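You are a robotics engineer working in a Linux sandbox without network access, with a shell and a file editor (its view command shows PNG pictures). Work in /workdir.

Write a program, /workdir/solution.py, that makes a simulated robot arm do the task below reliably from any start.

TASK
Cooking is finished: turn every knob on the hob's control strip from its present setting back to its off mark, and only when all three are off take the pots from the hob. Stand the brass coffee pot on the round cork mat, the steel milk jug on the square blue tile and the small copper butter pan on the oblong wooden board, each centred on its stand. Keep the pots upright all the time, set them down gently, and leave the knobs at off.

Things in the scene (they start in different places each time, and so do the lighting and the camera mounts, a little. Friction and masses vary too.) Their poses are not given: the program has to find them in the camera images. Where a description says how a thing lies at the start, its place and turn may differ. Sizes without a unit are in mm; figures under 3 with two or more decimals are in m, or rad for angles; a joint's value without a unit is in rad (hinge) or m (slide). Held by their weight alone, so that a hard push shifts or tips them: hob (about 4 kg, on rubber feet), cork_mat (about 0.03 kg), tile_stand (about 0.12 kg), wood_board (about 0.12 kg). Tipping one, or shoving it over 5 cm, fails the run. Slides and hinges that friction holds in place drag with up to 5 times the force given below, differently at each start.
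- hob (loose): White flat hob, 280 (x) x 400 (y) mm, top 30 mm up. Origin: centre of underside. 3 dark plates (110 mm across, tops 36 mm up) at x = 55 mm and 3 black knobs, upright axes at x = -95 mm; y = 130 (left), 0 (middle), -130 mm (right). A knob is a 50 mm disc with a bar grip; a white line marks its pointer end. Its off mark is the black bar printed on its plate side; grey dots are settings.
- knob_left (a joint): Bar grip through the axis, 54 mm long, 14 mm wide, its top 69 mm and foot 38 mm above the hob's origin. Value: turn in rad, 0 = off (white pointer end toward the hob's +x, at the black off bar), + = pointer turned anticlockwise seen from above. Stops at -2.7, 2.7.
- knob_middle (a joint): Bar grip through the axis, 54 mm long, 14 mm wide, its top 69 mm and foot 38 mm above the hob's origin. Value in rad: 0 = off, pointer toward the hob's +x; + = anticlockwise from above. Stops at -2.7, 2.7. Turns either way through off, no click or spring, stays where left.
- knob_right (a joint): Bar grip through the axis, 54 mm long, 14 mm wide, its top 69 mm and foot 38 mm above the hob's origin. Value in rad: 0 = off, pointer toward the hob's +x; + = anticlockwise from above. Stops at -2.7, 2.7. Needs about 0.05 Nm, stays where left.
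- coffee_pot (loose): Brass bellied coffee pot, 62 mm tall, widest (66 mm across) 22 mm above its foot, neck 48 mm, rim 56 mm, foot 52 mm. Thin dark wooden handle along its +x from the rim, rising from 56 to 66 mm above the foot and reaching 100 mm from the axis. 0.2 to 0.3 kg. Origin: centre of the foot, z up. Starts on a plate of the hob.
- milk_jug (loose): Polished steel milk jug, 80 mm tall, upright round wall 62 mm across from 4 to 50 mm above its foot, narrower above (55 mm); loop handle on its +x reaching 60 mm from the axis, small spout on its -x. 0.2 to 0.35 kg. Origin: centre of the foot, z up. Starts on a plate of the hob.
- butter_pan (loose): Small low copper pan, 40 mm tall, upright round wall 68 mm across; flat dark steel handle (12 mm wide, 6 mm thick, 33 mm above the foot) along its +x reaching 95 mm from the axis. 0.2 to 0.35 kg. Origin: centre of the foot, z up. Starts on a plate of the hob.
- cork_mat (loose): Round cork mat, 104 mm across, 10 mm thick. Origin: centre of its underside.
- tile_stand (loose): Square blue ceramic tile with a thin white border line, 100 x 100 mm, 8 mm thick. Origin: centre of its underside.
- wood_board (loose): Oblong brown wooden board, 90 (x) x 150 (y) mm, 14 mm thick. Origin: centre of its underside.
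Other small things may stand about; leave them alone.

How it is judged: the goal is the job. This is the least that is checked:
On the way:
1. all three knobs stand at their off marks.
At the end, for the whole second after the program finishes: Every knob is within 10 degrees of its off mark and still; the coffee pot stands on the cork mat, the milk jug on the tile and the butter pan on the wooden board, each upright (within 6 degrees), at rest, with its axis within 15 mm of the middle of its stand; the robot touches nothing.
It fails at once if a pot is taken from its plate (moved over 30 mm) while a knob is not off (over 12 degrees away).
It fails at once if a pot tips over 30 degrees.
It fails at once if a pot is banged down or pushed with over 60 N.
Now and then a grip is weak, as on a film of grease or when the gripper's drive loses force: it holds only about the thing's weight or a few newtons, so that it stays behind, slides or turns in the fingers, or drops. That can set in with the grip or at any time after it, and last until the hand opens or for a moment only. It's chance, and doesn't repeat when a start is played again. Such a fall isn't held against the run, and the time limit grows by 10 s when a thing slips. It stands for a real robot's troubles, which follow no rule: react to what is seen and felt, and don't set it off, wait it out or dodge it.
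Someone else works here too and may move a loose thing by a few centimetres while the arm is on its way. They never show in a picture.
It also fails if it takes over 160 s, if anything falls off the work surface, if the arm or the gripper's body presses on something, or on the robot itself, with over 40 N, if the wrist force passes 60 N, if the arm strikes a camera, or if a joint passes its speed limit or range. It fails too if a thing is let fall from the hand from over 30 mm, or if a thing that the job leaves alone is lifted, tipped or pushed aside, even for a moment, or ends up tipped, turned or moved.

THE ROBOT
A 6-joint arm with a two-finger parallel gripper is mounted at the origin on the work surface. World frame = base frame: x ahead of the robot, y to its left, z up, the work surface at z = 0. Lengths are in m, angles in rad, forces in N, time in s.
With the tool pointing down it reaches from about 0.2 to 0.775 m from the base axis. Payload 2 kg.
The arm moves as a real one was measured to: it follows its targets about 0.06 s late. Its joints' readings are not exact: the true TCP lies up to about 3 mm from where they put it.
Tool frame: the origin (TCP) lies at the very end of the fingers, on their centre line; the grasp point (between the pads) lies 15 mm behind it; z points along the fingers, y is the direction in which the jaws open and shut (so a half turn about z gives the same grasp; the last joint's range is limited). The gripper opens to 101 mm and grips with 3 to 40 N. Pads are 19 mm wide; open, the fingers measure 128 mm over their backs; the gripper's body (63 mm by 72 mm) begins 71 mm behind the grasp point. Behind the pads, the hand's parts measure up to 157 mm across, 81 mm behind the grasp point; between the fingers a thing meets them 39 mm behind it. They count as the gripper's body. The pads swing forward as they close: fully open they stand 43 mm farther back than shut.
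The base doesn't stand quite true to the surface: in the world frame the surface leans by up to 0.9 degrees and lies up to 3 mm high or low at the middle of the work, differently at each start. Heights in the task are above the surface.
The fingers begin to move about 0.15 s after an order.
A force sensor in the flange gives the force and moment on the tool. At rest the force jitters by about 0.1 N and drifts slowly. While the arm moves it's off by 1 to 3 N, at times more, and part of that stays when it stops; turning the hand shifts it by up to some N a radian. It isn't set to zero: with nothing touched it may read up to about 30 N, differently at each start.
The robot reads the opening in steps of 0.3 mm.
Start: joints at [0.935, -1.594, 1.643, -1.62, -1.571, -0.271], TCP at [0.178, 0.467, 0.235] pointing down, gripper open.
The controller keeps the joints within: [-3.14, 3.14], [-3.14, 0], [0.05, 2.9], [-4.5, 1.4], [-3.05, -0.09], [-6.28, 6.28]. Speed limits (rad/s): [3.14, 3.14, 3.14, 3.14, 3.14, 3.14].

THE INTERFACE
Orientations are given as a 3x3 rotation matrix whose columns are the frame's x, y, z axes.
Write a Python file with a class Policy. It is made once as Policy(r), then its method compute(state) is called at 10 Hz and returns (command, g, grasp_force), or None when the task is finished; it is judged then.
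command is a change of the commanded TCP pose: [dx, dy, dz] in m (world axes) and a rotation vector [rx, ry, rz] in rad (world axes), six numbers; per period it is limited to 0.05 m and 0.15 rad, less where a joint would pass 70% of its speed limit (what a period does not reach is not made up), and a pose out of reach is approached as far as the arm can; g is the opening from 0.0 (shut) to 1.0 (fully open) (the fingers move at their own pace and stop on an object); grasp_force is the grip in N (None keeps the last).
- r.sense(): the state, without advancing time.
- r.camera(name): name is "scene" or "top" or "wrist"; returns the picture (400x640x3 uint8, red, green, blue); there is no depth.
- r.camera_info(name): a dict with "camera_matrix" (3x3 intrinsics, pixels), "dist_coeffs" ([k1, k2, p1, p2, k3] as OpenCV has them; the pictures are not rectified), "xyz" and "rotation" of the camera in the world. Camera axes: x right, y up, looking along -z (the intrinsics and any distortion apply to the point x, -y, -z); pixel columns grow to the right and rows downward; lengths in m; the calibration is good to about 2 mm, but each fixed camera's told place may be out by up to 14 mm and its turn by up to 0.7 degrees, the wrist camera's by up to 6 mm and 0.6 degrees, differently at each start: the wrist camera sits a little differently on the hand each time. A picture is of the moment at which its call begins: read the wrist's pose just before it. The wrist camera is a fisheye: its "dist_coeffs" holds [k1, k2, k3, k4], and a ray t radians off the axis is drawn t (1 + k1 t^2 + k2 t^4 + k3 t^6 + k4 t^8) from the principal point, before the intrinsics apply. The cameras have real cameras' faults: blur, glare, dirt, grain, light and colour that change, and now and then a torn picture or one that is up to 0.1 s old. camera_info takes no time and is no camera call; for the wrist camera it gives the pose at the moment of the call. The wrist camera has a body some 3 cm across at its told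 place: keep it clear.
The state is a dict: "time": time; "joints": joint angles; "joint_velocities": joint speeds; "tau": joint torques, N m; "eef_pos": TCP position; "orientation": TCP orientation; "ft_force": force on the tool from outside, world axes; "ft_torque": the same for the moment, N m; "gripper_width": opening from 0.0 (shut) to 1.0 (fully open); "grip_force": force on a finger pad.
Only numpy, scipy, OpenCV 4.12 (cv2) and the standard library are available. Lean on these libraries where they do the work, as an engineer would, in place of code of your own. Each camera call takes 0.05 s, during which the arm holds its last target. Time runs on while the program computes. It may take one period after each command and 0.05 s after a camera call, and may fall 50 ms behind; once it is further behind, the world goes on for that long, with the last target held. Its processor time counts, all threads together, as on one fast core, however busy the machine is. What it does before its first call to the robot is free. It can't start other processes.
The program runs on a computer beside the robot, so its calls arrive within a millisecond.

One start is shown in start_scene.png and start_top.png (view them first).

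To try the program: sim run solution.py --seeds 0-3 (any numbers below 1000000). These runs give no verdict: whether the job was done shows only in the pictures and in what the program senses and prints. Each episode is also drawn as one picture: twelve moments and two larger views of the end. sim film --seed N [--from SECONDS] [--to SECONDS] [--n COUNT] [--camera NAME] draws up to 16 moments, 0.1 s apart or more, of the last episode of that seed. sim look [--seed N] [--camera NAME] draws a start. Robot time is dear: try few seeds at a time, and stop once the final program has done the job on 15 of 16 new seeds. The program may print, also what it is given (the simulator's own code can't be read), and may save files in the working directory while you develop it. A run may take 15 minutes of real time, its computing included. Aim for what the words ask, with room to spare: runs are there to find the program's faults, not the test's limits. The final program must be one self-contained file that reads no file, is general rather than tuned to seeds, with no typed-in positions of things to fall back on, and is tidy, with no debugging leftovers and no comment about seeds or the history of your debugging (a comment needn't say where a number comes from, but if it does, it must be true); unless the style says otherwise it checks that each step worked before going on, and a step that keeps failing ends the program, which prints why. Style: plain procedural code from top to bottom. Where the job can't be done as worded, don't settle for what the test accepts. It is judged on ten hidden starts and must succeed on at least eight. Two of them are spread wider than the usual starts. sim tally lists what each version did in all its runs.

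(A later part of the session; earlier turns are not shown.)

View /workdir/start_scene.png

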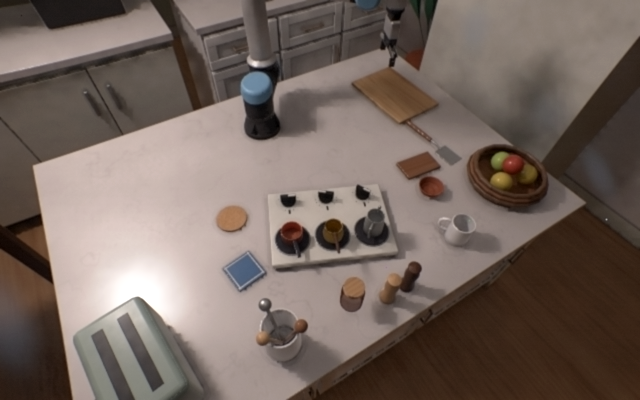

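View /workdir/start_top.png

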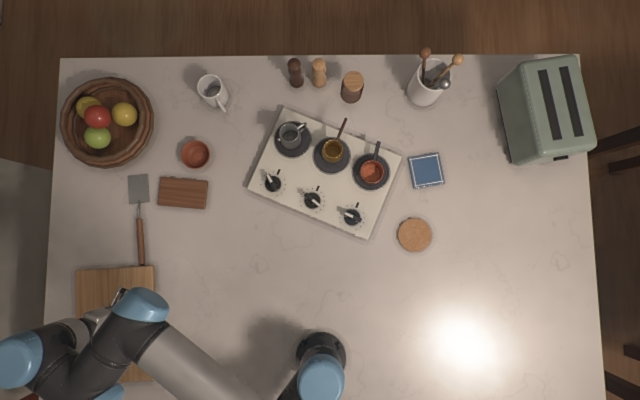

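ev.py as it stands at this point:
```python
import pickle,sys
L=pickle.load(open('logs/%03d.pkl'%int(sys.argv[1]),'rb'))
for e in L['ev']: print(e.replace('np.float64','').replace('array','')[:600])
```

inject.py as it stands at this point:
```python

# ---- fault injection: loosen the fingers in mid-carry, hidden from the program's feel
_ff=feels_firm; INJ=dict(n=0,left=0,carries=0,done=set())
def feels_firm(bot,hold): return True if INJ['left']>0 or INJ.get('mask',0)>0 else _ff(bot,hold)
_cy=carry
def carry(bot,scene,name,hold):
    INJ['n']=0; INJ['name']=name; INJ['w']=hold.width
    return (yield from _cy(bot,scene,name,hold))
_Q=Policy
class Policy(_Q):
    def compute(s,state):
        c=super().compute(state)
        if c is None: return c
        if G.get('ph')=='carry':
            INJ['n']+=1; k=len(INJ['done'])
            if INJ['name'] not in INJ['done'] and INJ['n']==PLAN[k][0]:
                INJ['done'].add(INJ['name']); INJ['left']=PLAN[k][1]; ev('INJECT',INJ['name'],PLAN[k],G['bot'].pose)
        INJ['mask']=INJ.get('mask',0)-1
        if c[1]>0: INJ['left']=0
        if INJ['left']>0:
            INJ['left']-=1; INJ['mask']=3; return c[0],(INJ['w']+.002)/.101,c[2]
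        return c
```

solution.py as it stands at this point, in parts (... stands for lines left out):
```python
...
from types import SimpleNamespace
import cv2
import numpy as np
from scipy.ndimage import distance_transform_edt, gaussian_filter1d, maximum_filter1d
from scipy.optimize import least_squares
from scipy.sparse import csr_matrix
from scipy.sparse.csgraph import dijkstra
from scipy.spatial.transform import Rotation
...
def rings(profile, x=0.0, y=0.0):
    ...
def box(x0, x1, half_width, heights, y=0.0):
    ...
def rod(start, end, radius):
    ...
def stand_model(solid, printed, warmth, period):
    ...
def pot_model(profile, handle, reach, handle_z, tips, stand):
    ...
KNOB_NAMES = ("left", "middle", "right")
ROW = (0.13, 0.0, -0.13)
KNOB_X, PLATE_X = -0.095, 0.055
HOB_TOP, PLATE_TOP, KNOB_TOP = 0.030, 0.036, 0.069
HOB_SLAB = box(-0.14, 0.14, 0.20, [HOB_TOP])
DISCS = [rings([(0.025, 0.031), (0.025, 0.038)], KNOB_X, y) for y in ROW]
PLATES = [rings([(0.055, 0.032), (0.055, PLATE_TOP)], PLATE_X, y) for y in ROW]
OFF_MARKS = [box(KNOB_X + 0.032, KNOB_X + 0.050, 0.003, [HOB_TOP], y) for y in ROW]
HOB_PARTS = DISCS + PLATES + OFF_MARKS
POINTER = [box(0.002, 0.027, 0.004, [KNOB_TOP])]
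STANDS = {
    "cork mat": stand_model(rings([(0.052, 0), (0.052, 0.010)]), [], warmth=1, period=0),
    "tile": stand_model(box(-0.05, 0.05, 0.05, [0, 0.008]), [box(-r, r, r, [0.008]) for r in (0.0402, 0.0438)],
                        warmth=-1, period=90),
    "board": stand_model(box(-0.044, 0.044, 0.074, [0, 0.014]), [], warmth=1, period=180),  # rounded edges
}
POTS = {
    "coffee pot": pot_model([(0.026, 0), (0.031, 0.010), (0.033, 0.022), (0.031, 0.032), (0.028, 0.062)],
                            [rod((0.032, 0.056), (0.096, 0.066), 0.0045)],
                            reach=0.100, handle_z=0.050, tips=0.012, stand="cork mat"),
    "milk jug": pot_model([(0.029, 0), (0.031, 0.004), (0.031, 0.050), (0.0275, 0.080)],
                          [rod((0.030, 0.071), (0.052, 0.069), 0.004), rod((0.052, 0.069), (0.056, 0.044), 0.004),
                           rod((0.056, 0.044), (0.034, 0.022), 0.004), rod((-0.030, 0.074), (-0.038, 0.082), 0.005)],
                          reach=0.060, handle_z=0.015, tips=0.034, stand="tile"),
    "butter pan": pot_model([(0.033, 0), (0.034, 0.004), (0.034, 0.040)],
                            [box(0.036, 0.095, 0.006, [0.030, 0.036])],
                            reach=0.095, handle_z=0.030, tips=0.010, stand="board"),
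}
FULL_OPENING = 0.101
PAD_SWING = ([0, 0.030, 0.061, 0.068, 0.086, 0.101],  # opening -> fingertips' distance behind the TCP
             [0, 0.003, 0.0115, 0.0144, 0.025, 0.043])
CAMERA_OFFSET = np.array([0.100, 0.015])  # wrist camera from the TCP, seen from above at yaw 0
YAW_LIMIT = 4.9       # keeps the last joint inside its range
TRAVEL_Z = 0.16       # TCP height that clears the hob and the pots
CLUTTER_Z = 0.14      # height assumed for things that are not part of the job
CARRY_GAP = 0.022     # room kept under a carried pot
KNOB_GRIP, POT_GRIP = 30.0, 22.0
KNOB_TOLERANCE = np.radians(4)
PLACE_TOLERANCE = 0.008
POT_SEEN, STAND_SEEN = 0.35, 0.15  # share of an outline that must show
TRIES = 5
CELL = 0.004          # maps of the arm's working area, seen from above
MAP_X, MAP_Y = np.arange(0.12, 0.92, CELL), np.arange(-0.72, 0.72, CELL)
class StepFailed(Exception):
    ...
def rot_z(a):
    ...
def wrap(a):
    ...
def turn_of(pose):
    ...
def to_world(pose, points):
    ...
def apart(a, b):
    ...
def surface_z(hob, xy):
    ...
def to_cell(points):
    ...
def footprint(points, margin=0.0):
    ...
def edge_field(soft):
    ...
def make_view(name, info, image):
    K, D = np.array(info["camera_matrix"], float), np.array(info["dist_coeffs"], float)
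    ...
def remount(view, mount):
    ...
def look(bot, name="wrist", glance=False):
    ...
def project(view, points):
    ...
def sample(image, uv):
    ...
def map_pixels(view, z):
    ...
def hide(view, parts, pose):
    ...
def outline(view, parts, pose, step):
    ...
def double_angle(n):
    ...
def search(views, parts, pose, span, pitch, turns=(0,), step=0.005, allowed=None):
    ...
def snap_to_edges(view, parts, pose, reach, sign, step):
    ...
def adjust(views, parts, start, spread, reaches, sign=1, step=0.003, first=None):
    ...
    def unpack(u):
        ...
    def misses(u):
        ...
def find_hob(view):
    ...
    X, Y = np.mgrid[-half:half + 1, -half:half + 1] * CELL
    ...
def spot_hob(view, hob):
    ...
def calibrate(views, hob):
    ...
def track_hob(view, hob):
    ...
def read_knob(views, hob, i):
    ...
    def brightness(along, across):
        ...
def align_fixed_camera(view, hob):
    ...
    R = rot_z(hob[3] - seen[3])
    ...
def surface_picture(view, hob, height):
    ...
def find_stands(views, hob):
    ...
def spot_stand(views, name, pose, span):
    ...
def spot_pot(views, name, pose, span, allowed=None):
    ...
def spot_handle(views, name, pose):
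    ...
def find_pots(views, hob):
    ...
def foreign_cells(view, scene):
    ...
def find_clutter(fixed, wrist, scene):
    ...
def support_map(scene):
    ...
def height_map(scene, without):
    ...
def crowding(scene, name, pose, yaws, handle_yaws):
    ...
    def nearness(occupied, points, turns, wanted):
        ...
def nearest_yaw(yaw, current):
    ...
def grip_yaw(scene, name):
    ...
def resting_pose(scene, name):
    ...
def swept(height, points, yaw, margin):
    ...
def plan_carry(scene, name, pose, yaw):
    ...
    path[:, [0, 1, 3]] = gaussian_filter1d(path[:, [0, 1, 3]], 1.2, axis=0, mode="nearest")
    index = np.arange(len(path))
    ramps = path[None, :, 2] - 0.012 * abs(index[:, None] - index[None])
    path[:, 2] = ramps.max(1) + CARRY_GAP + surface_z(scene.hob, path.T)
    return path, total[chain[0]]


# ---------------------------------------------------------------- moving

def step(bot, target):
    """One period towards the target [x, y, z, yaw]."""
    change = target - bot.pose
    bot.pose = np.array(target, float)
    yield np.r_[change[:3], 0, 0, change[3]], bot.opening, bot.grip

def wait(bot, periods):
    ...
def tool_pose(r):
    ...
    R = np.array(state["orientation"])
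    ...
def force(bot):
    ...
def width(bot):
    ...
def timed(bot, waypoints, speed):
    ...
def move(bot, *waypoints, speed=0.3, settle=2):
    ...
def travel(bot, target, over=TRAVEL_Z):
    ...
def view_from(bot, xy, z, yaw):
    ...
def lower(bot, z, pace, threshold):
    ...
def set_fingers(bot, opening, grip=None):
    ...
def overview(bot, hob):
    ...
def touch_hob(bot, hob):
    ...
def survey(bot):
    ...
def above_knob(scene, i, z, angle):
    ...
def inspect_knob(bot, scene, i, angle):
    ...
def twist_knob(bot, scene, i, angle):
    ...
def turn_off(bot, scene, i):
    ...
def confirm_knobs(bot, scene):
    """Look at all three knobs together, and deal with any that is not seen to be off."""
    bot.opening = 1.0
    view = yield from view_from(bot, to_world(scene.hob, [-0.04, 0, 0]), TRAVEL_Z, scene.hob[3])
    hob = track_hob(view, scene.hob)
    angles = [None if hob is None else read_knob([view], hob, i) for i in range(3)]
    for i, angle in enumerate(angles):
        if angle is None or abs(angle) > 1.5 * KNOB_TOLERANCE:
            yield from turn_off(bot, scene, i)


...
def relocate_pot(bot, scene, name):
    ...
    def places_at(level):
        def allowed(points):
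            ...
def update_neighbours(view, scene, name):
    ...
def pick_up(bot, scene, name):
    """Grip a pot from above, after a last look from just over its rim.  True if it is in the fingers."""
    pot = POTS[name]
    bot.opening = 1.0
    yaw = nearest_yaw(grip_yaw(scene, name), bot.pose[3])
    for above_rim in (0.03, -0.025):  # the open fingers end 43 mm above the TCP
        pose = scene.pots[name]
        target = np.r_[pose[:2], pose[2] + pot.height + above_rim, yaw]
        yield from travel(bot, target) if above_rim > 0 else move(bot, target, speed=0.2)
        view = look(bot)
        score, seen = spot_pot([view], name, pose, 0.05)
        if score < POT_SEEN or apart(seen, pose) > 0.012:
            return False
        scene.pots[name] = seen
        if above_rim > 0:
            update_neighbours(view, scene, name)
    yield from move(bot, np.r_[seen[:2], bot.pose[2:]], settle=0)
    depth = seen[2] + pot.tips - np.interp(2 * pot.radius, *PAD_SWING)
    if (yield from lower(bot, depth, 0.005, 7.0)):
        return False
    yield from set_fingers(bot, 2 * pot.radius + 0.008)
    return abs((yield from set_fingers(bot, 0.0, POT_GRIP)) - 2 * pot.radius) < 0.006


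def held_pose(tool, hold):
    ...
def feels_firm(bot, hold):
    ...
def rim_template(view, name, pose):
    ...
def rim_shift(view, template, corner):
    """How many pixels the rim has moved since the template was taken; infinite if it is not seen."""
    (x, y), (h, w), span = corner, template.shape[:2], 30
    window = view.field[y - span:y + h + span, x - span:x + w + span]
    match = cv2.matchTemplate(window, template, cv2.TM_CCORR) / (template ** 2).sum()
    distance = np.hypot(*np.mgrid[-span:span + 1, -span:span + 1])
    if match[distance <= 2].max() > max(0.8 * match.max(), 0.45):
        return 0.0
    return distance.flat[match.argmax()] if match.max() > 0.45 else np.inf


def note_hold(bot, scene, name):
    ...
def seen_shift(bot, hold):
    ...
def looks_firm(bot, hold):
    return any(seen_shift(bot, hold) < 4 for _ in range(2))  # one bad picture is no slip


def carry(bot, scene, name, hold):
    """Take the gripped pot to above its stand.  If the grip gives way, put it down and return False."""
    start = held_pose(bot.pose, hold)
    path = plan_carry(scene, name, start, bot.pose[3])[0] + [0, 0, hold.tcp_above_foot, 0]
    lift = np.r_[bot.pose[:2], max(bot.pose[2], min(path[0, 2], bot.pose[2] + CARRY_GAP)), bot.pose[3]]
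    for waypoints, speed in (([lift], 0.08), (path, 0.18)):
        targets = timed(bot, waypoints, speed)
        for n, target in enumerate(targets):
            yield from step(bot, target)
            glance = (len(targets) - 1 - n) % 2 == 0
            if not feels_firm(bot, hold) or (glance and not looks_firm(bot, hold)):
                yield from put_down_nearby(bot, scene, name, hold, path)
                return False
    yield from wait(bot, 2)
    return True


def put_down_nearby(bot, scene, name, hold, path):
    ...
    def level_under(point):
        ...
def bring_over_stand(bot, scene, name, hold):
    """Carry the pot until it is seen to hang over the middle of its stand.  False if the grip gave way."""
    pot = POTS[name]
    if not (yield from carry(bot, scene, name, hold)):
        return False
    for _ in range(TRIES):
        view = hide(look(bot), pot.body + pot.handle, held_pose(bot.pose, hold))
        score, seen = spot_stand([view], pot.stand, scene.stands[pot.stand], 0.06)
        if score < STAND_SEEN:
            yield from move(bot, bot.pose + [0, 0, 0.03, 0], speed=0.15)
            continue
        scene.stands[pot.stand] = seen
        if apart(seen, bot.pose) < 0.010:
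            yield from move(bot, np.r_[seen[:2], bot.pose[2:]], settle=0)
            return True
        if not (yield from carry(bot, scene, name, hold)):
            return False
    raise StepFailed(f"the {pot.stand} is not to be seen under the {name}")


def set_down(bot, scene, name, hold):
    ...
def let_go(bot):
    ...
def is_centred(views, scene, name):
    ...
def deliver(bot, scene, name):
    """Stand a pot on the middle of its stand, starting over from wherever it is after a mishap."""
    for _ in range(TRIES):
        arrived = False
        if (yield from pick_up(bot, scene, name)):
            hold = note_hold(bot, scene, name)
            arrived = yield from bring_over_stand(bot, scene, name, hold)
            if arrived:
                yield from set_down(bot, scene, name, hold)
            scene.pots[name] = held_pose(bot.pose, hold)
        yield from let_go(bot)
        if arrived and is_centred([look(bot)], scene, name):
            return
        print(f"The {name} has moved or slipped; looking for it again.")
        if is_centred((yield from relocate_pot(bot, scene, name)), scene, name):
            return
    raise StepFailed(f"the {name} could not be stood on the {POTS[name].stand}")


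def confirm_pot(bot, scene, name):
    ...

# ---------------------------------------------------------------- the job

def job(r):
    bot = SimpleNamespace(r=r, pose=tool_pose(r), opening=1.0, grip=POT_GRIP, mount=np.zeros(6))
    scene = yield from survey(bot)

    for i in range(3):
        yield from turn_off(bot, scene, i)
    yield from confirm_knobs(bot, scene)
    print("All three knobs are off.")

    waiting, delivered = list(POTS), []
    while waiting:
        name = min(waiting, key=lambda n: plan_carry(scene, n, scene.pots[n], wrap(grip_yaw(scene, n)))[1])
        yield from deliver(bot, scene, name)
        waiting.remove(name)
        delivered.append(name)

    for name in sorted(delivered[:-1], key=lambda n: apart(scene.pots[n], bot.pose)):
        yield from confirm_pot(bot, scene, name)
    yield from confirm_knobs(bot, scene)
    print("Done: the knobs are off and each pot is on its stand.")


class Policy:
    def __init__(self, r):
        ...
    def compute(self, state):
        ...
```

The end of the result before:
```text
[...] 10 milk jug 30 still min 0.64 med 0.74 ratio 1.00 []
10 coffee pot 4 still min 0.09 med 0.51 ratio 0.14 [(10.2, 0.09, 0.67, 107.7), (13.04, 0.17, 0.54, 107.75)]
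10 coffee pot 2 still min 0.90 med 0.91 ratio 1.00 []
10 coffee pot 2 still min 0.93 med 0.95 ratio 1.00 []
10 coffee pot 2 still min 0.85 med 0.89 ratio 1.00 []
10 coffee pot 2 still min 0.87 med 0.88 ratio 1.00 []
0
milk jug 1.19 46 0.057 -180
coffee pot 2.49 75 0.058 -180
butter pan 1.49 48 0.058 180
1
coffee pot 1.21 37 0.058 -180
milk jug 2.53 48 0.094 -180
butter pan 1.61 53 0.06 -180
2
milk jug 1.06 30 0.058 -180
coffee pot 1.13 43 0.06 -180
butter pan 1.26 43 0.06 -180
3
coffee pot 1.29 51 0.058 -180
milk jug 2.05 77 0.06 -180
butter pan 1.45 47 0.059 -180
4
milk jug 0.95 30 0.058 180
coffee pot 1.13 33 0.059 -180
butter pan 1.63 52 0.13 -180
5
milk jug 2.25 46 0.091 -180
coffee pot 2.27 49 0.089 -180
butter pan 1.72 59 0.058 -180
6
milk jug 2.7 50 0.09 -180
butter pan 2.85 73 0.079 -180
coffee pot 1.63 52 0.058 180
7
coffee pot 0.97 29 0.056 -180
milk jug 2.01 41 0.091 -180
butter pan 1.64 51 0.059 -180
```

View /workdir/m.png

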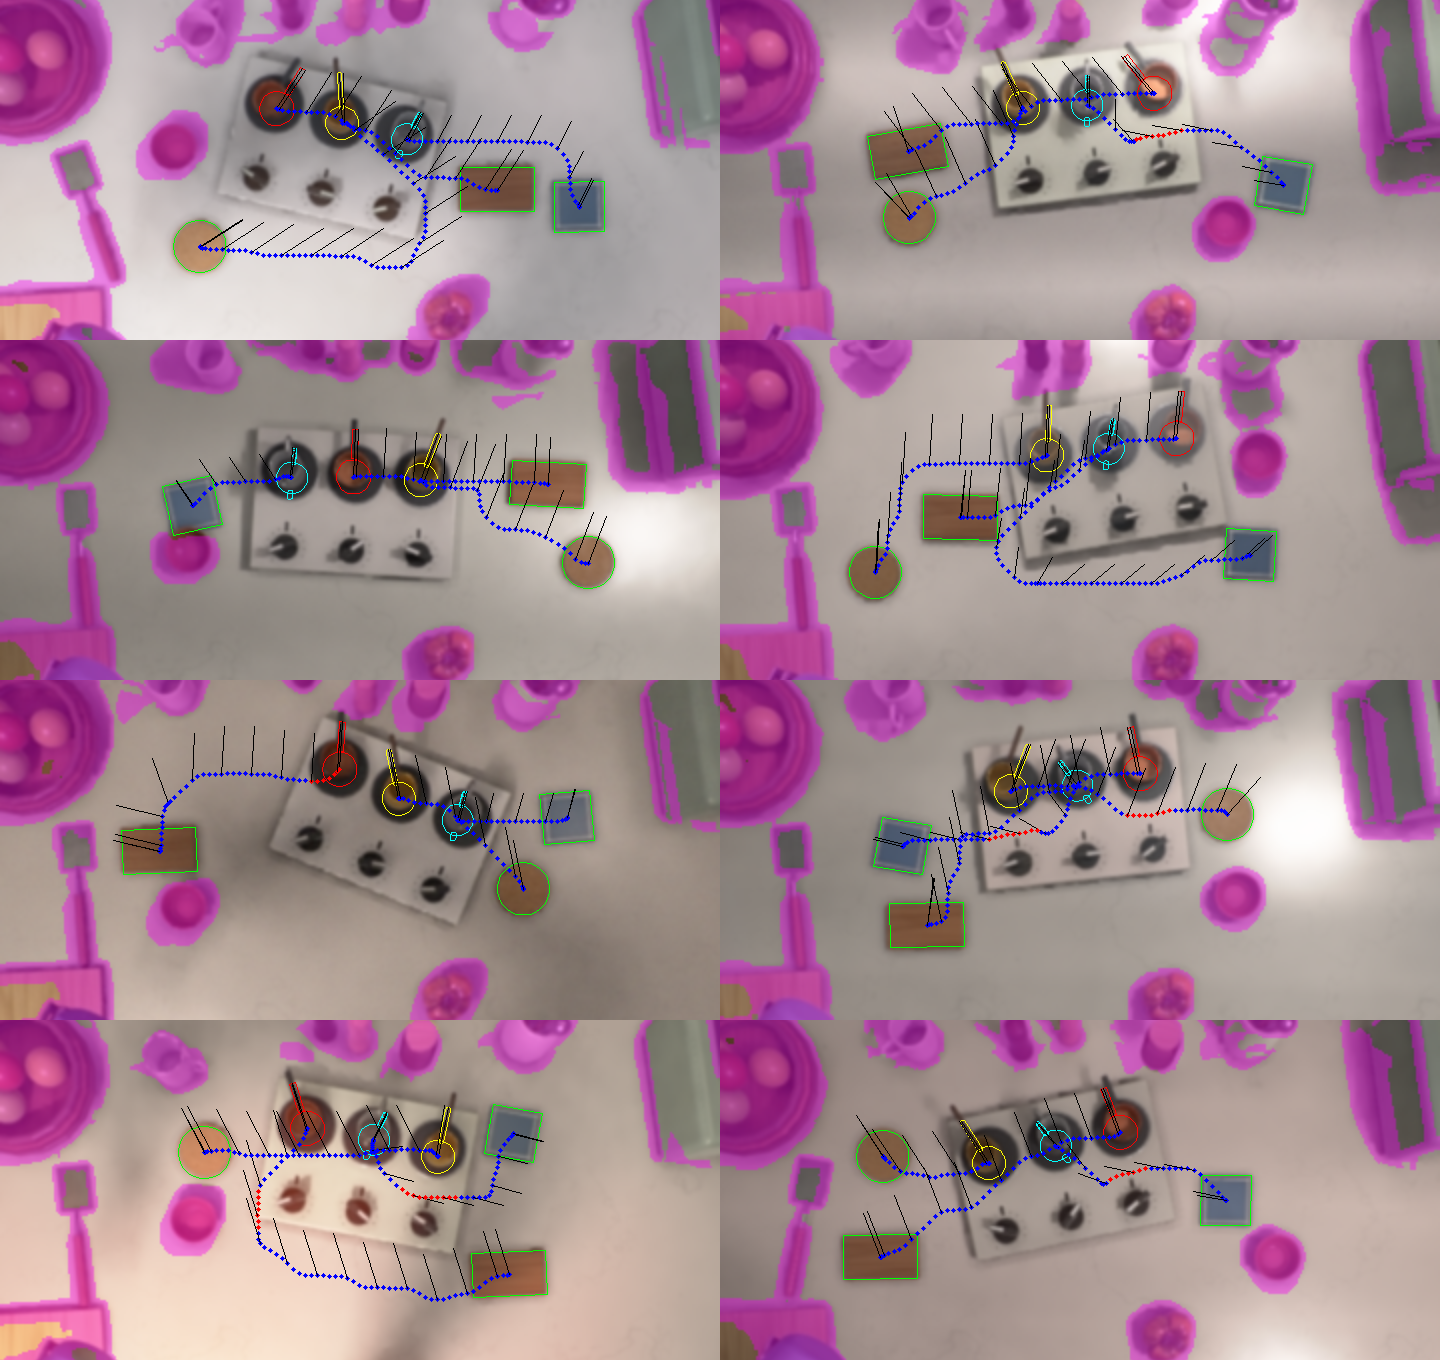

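```bash
cd /workdir; python3 - <<'E'
s=open('solution.py').read()
def rep(a,b):
    global s
    assert a in s,a
    s=s.replace(a,b)
rep('''    if match[distance <= 2].max() > max(0.8 * match.max(), 0.45):
        return 0.0
    return distance.flat[match.argmax()] if match.max() > 0.45 else np.inf''','''    if match[distance < 4].max() > max(0.7 * match.max(), 0.33):
        return 0.0
    return distance.flat[match.argmax()] if match.max() > 0.4 else np.inf''')
rep("seen_shift(bot, hold) < 4 for","seen_shift(bot, hold) < 5 for")
rep('''        name = min(waiting, key=lambda n: plan_carry(scene, n, scene.pots[n], wrap(grip_yaw(scene, n)))[1])
''','''        name = min(waiting, key=lambda n: carry_risk(scene, n))
''')
rep('''# ---------------------------------------------------------------- moving
''','''def carry_risk(scene, name):
    """The cost of the pot's path as things stand, weighted by its height: a tall pot tips more easily."""
    return plan_carry(scene, name, scene.pots[name], wrap(grip_yaw(scene, name)))[1] * POTS[name].height


# ---------------------------------------------------------------- moving
''')
rep('''                yield from put_down_nearby(''','''                print(f"The grip on the {name} gave way.")
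                yield from put_down_nearby(''')
rep('''The {name} has moved or slipped; looking for it again.''','''Looking for the {name} again.''')
rep('''    pot = POTS[name]
    pot_score, pose = spot_pot(views, name, np.r_[resting''','''    pot = POTS[name]
    if apart(scene.pots[name], scene.stands[pot.stand]) > 0.08:
        return False
    pot_score, pose = spot_pot(views, name, np.r_[resting''')
rep('''    for i in range(3):
        yield from turn_off(bot, scene, i)
    yield from confirm_knobs(bot, scene)
    print("All three knobs are off.")
''','''    for i in range(3):
        yield from turn_off(bot, scene, i)
    yield from confirm_knobs(bot, scene)
''')
rep('''        if angle is None or abs(angle) > 1.5 * KNOB_TOLERANCE:
            yield from turn_off(bot, scene, i)
''','''        scene.knobs[i] = angle
        if angle is None or abs(angle) > 1.5 * KNOB_TOLERANCE:
            yield from turn_off(bot, scene, i)
    print("The knobs are off:", ", ".join(f"{np.degrees(angle):.1f}" for angle in scene.knobs), "degrees.")
''')
open('solution.py','w').write(s)
s=open('sm.py').read().replace("S[:,0]>=4","S[:,0]>=5"); open('sm.py','w').write(s)
s=open('inject.py').read()
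s=s.replace("if INJ['name'] not in INJ['done'] and INJ['n']==PLAN[k][0]:","if INJ['name'] not in INJ['done'] and PLAN[k][0](INJ['from'],INJ['to'],G['bot'].pose):").replace("INJ['w']=hold.width","INJ['w']=hold.width; INJ['from']=bot.pose.copy(); INJ['to']=scene.stands[POTS[name].stand]").replace("PLAN[k],G","PLAN[k][1],G")
open('inject.py','w').write(s)
E
(cat solution.py devtail.py; echo "PLAN=[(lambda a,b,p:apart(a,p)>.02,99),(lambda a,b,p:apart(b,p)<.085,99),(lambda a,b,p:apart(b,p)<.14,1)]"; cat inject.py) > inj1.py; sim run inj1.py --seeds 104; python3 sm.py 11;  python3 ev.py 11 | grep -E "INJECT|spot_pot.*0.12|pick_up"| cut -c1-150
```

```text
seed 104: ran (130.62 s, 11.67 s of it while the program computed)
  peaks (forces smoothed over 0.04 s; joint_speed as a share of its limit): {'wrist_N': 14.75, 'joint_speed': 0.5}
  printed:
    The knobs are off: -0.3, -1.5, 1.5 degrees.
    The grip on the butter pan gave way.
    Looking for the butter pan again.
    The butter pan stands 0.5 mm from the middle of the board.
    The grip on the coffee pot gave way.
    Looking for the coffee pot again.
    Looking for the coffee pot again.
    The coffee pot stands 1.5 mm from the middle of the cork mat.
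    The grip on the milk jug gave way.
    Looking for the milk jug again.
    The milk jug stands 0.5 mm from the middle of the tile.
    The coffee pot stands 2.5 mm from the middle of the cork mat.
    The butter pan stands 1.5 mm from the middle of the board.
    The knobs are off: -0.3, -1.9, 1.3 degrees.
    Done: the knobs are off and each pot is on its stand.
    log 11
seed 104 drawn, picture: /workdir/pics/film_16_104.png
1 run
== log 11 end 129
 calib [' (0.2748'] touch ['-0.0011'] stands ['0.79', '0.44', '0.67']
 min pot 0.05 stand 0.34 handles [0.48 0.23 0.42 0.69 0.41 0.63 0.13] knobs [np.float64(-0.3), np.float64(-1.9), np.float64(1.3)] twists 3 None 0
 ref [] contacts [16, 6, 7, 10, 9, 15, 5] maxz ['0.057', '0.057', '0.056', '0.050', '0.057', '0.028']
   coffee 19 still min/med 0.04 0.86 ratio min 0.21 flags 3
   milk 25 still min/med 0.02 0.82 ratio min 0.06 flags 2
   butter 17 still min/med 0.19 0.79 ratio min 0.32 flags 3
     48.8 > put_down_nearby ['butter pan']
     50.1 < carry ['butter pan'] False
     51.6 > relocate_pot ['butter pan']
     55.0 < relocate_pot ['butter pan'] [0.5917 0.1516 0.0358 0.3665]
     55.0 is_centred ['butter pan'] False
     72.7 > put_down_nearby ['coffee pot']
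     74.0 < carry ['coffee pot'] False
     75.5 > relocate_pot ['coffee pot']
     78.6 < relocate_pot ['coffee pot'] [ 0.6105 -0.2798  0.0083 -2.618 ]
     78.7 is_centred ['coffee pot'] False
     81.7 < pick_up ['coffee pot'] False
     82.9 > relocate_pot ['coffee pot']
     86.1 < relocate_pot ['coffee pot'] [ 0.6165 -0.2828 -0.0018 -2.6704]
     86.1 is_centred ['coffee pot'] False
    106.2 > put_down_nearby ['milk jug']
    106.5 < carry ['milk jug'] False
    107.8 > relocate_pot ['milk jug']
    110.8 < relocate_pot ['milk jug'] [ 0.3941 -0.3441 -0.0014 -0.576 ]
    110.8 is_centred ['milk jug'] False
  41.6 > pick_up ['butter pan']
  47.1 < pick_up ['butter pan'] True
  48.3 INJECT butter pan 99 [ 0.6091  0.1234  0.0533 -2.8798]
  53.9 spot_pot ['butter pan', 0.12] (0.17031699475171874, ([ 0.4712,  0.2726, -0.0002,  0.    ]))
  54.1 spot_pot ['butter pan', 0.12] (0.06082790274456843, ([0.6187, 0.2611, 0.0078, 0.    ]))
  54.3 spot_pot ['butter pan', 0.12] (0.05136021662997424, ([0.4927, 0.2336, 0.0098, 0.    ]))
  54.6 spot_pot ['butter pan', 0.12] (0.14627790456316828, ([0.5542, 0.2491, 0.0138, 0.    ]))
  54.7 spot_pot ['butter pan', 0.12] (0.27803543410050446, ([0.5857, 0.1541, 0.0298, 0.    ]))
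  55.0 spot_pot ['butter pan', 0.12] (0.5324843219875585, ([0.5917, 0.1516, 0.0358, 0.    ]))
  55.0 > pick_up ['butter pan']
  58.7 < pick_up ['butter pan'] True
  65.3 > pick_up ['coffee pot']
  70.7 < pick_up ['coffee pot'] True
  72.2 INJECT coffee pot 99 [ 0.588  -0.2469  0.0548 -3.8223]
  77.7 spot_pot ['coffee pot', 0.12] (0.1339678831296103, ([ 0.531 , -0.2583, -0.0017,  0.    ]))
  77.8 spot_pot ['coffee pot', 0.12] (0.2103947817366175, ([ 0.487 , -0.4018,  0.0063,  0.    ]))
  78.0 spot_pot ['coffee pot', 0.12] (0.4007922320247628, ([ 0.6105, -0.2798,  0.0083,  0.    ]))
  78.2 spot_pot ['coffee pot', 0.12] (0.14804103468239124, ([ 0.595 , -0.2623,  0.0123,  0.    ]))
  78.4 spot_pot ['coffee pot', 0.12] (0.11378677436413648, ([ 0.51  , -0.1858,  0.0283,  0.    ]))
  78.6 spot_pot ['coffee pot', 0.12] (0.2076691636325702, ([ 0.5975, -0.1758,  0.0343,  0.    ]))
  78.7 > pick_up ['coffee pot']
  81.7 < pick_up ['coffee pot'] False
  85.1 spot_pot ['coffee pot', 0.12] (0.6243908984274891, ([ 0.6165, -0.2828, -0.0018,  0.    ]))
  85.3 spot_pot ['coffee pot', 0.12] (0.3539492070205621, ([ 0.609 , -0.2873,  0.0062,  0.    ]))
  85.5 spot_pot ['coffee pot', 0.12] (0.31157224721260984, ([ 0.613 , -0.2933,  0.0082,  0.    ]))
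  85.7 spot_pot ['coffee pot', 0.12] (0.06806330186737944, ([ 0.638 , -0.2628,  0.0122,  0.    ]))
  85.9 spot_pot ['coffee pot', 0.12] (0.09595900252948622, ([ 0.5225, -0.2173,  0.0282,  0.    ]))
  86.1 spot_pot ['coffee pot', 0.12] (0.23232151822393626, ([ 0.6125, -0.2068,  0.0342,  0.    ]))
  86.1 > pick_up ['coffee pot']
  90.2 < pick_up ['coffee pot'] True
  97.5 > pick_up ['milk jug']
 102.2 < pick_up ['milk jug'] True
 106.0 INJECT milk jug 1 [ 0.3967 -0.3301  0.0427 -3.6128]
 110.1 spot_pot ['milk jug', 0.12] (0.5781835366798518, ([ 0.3941, -0.3441, -0.0014,  0.    ]))
 110.3 spot_pot ['milk jug', 0.12] (0.13483494734990376, ([ 0.4451, -0.4201,  0.0066,  0.    ]))
 110.5 spot_pot ['milk jug', 0.12] (0.16566843013893123, ([ 0.5131, -0.3206,  0.0086,  0.    ]))
 110.7 spot_pot ['milk jug', 0.12] (0.08044450695222238, ([ 0.5156, -0.2231,  0.0286,  0.    ]))
 110.8 > pick_up ['milk jug']
 114.7 < pick_up ['milk jug'] True
```

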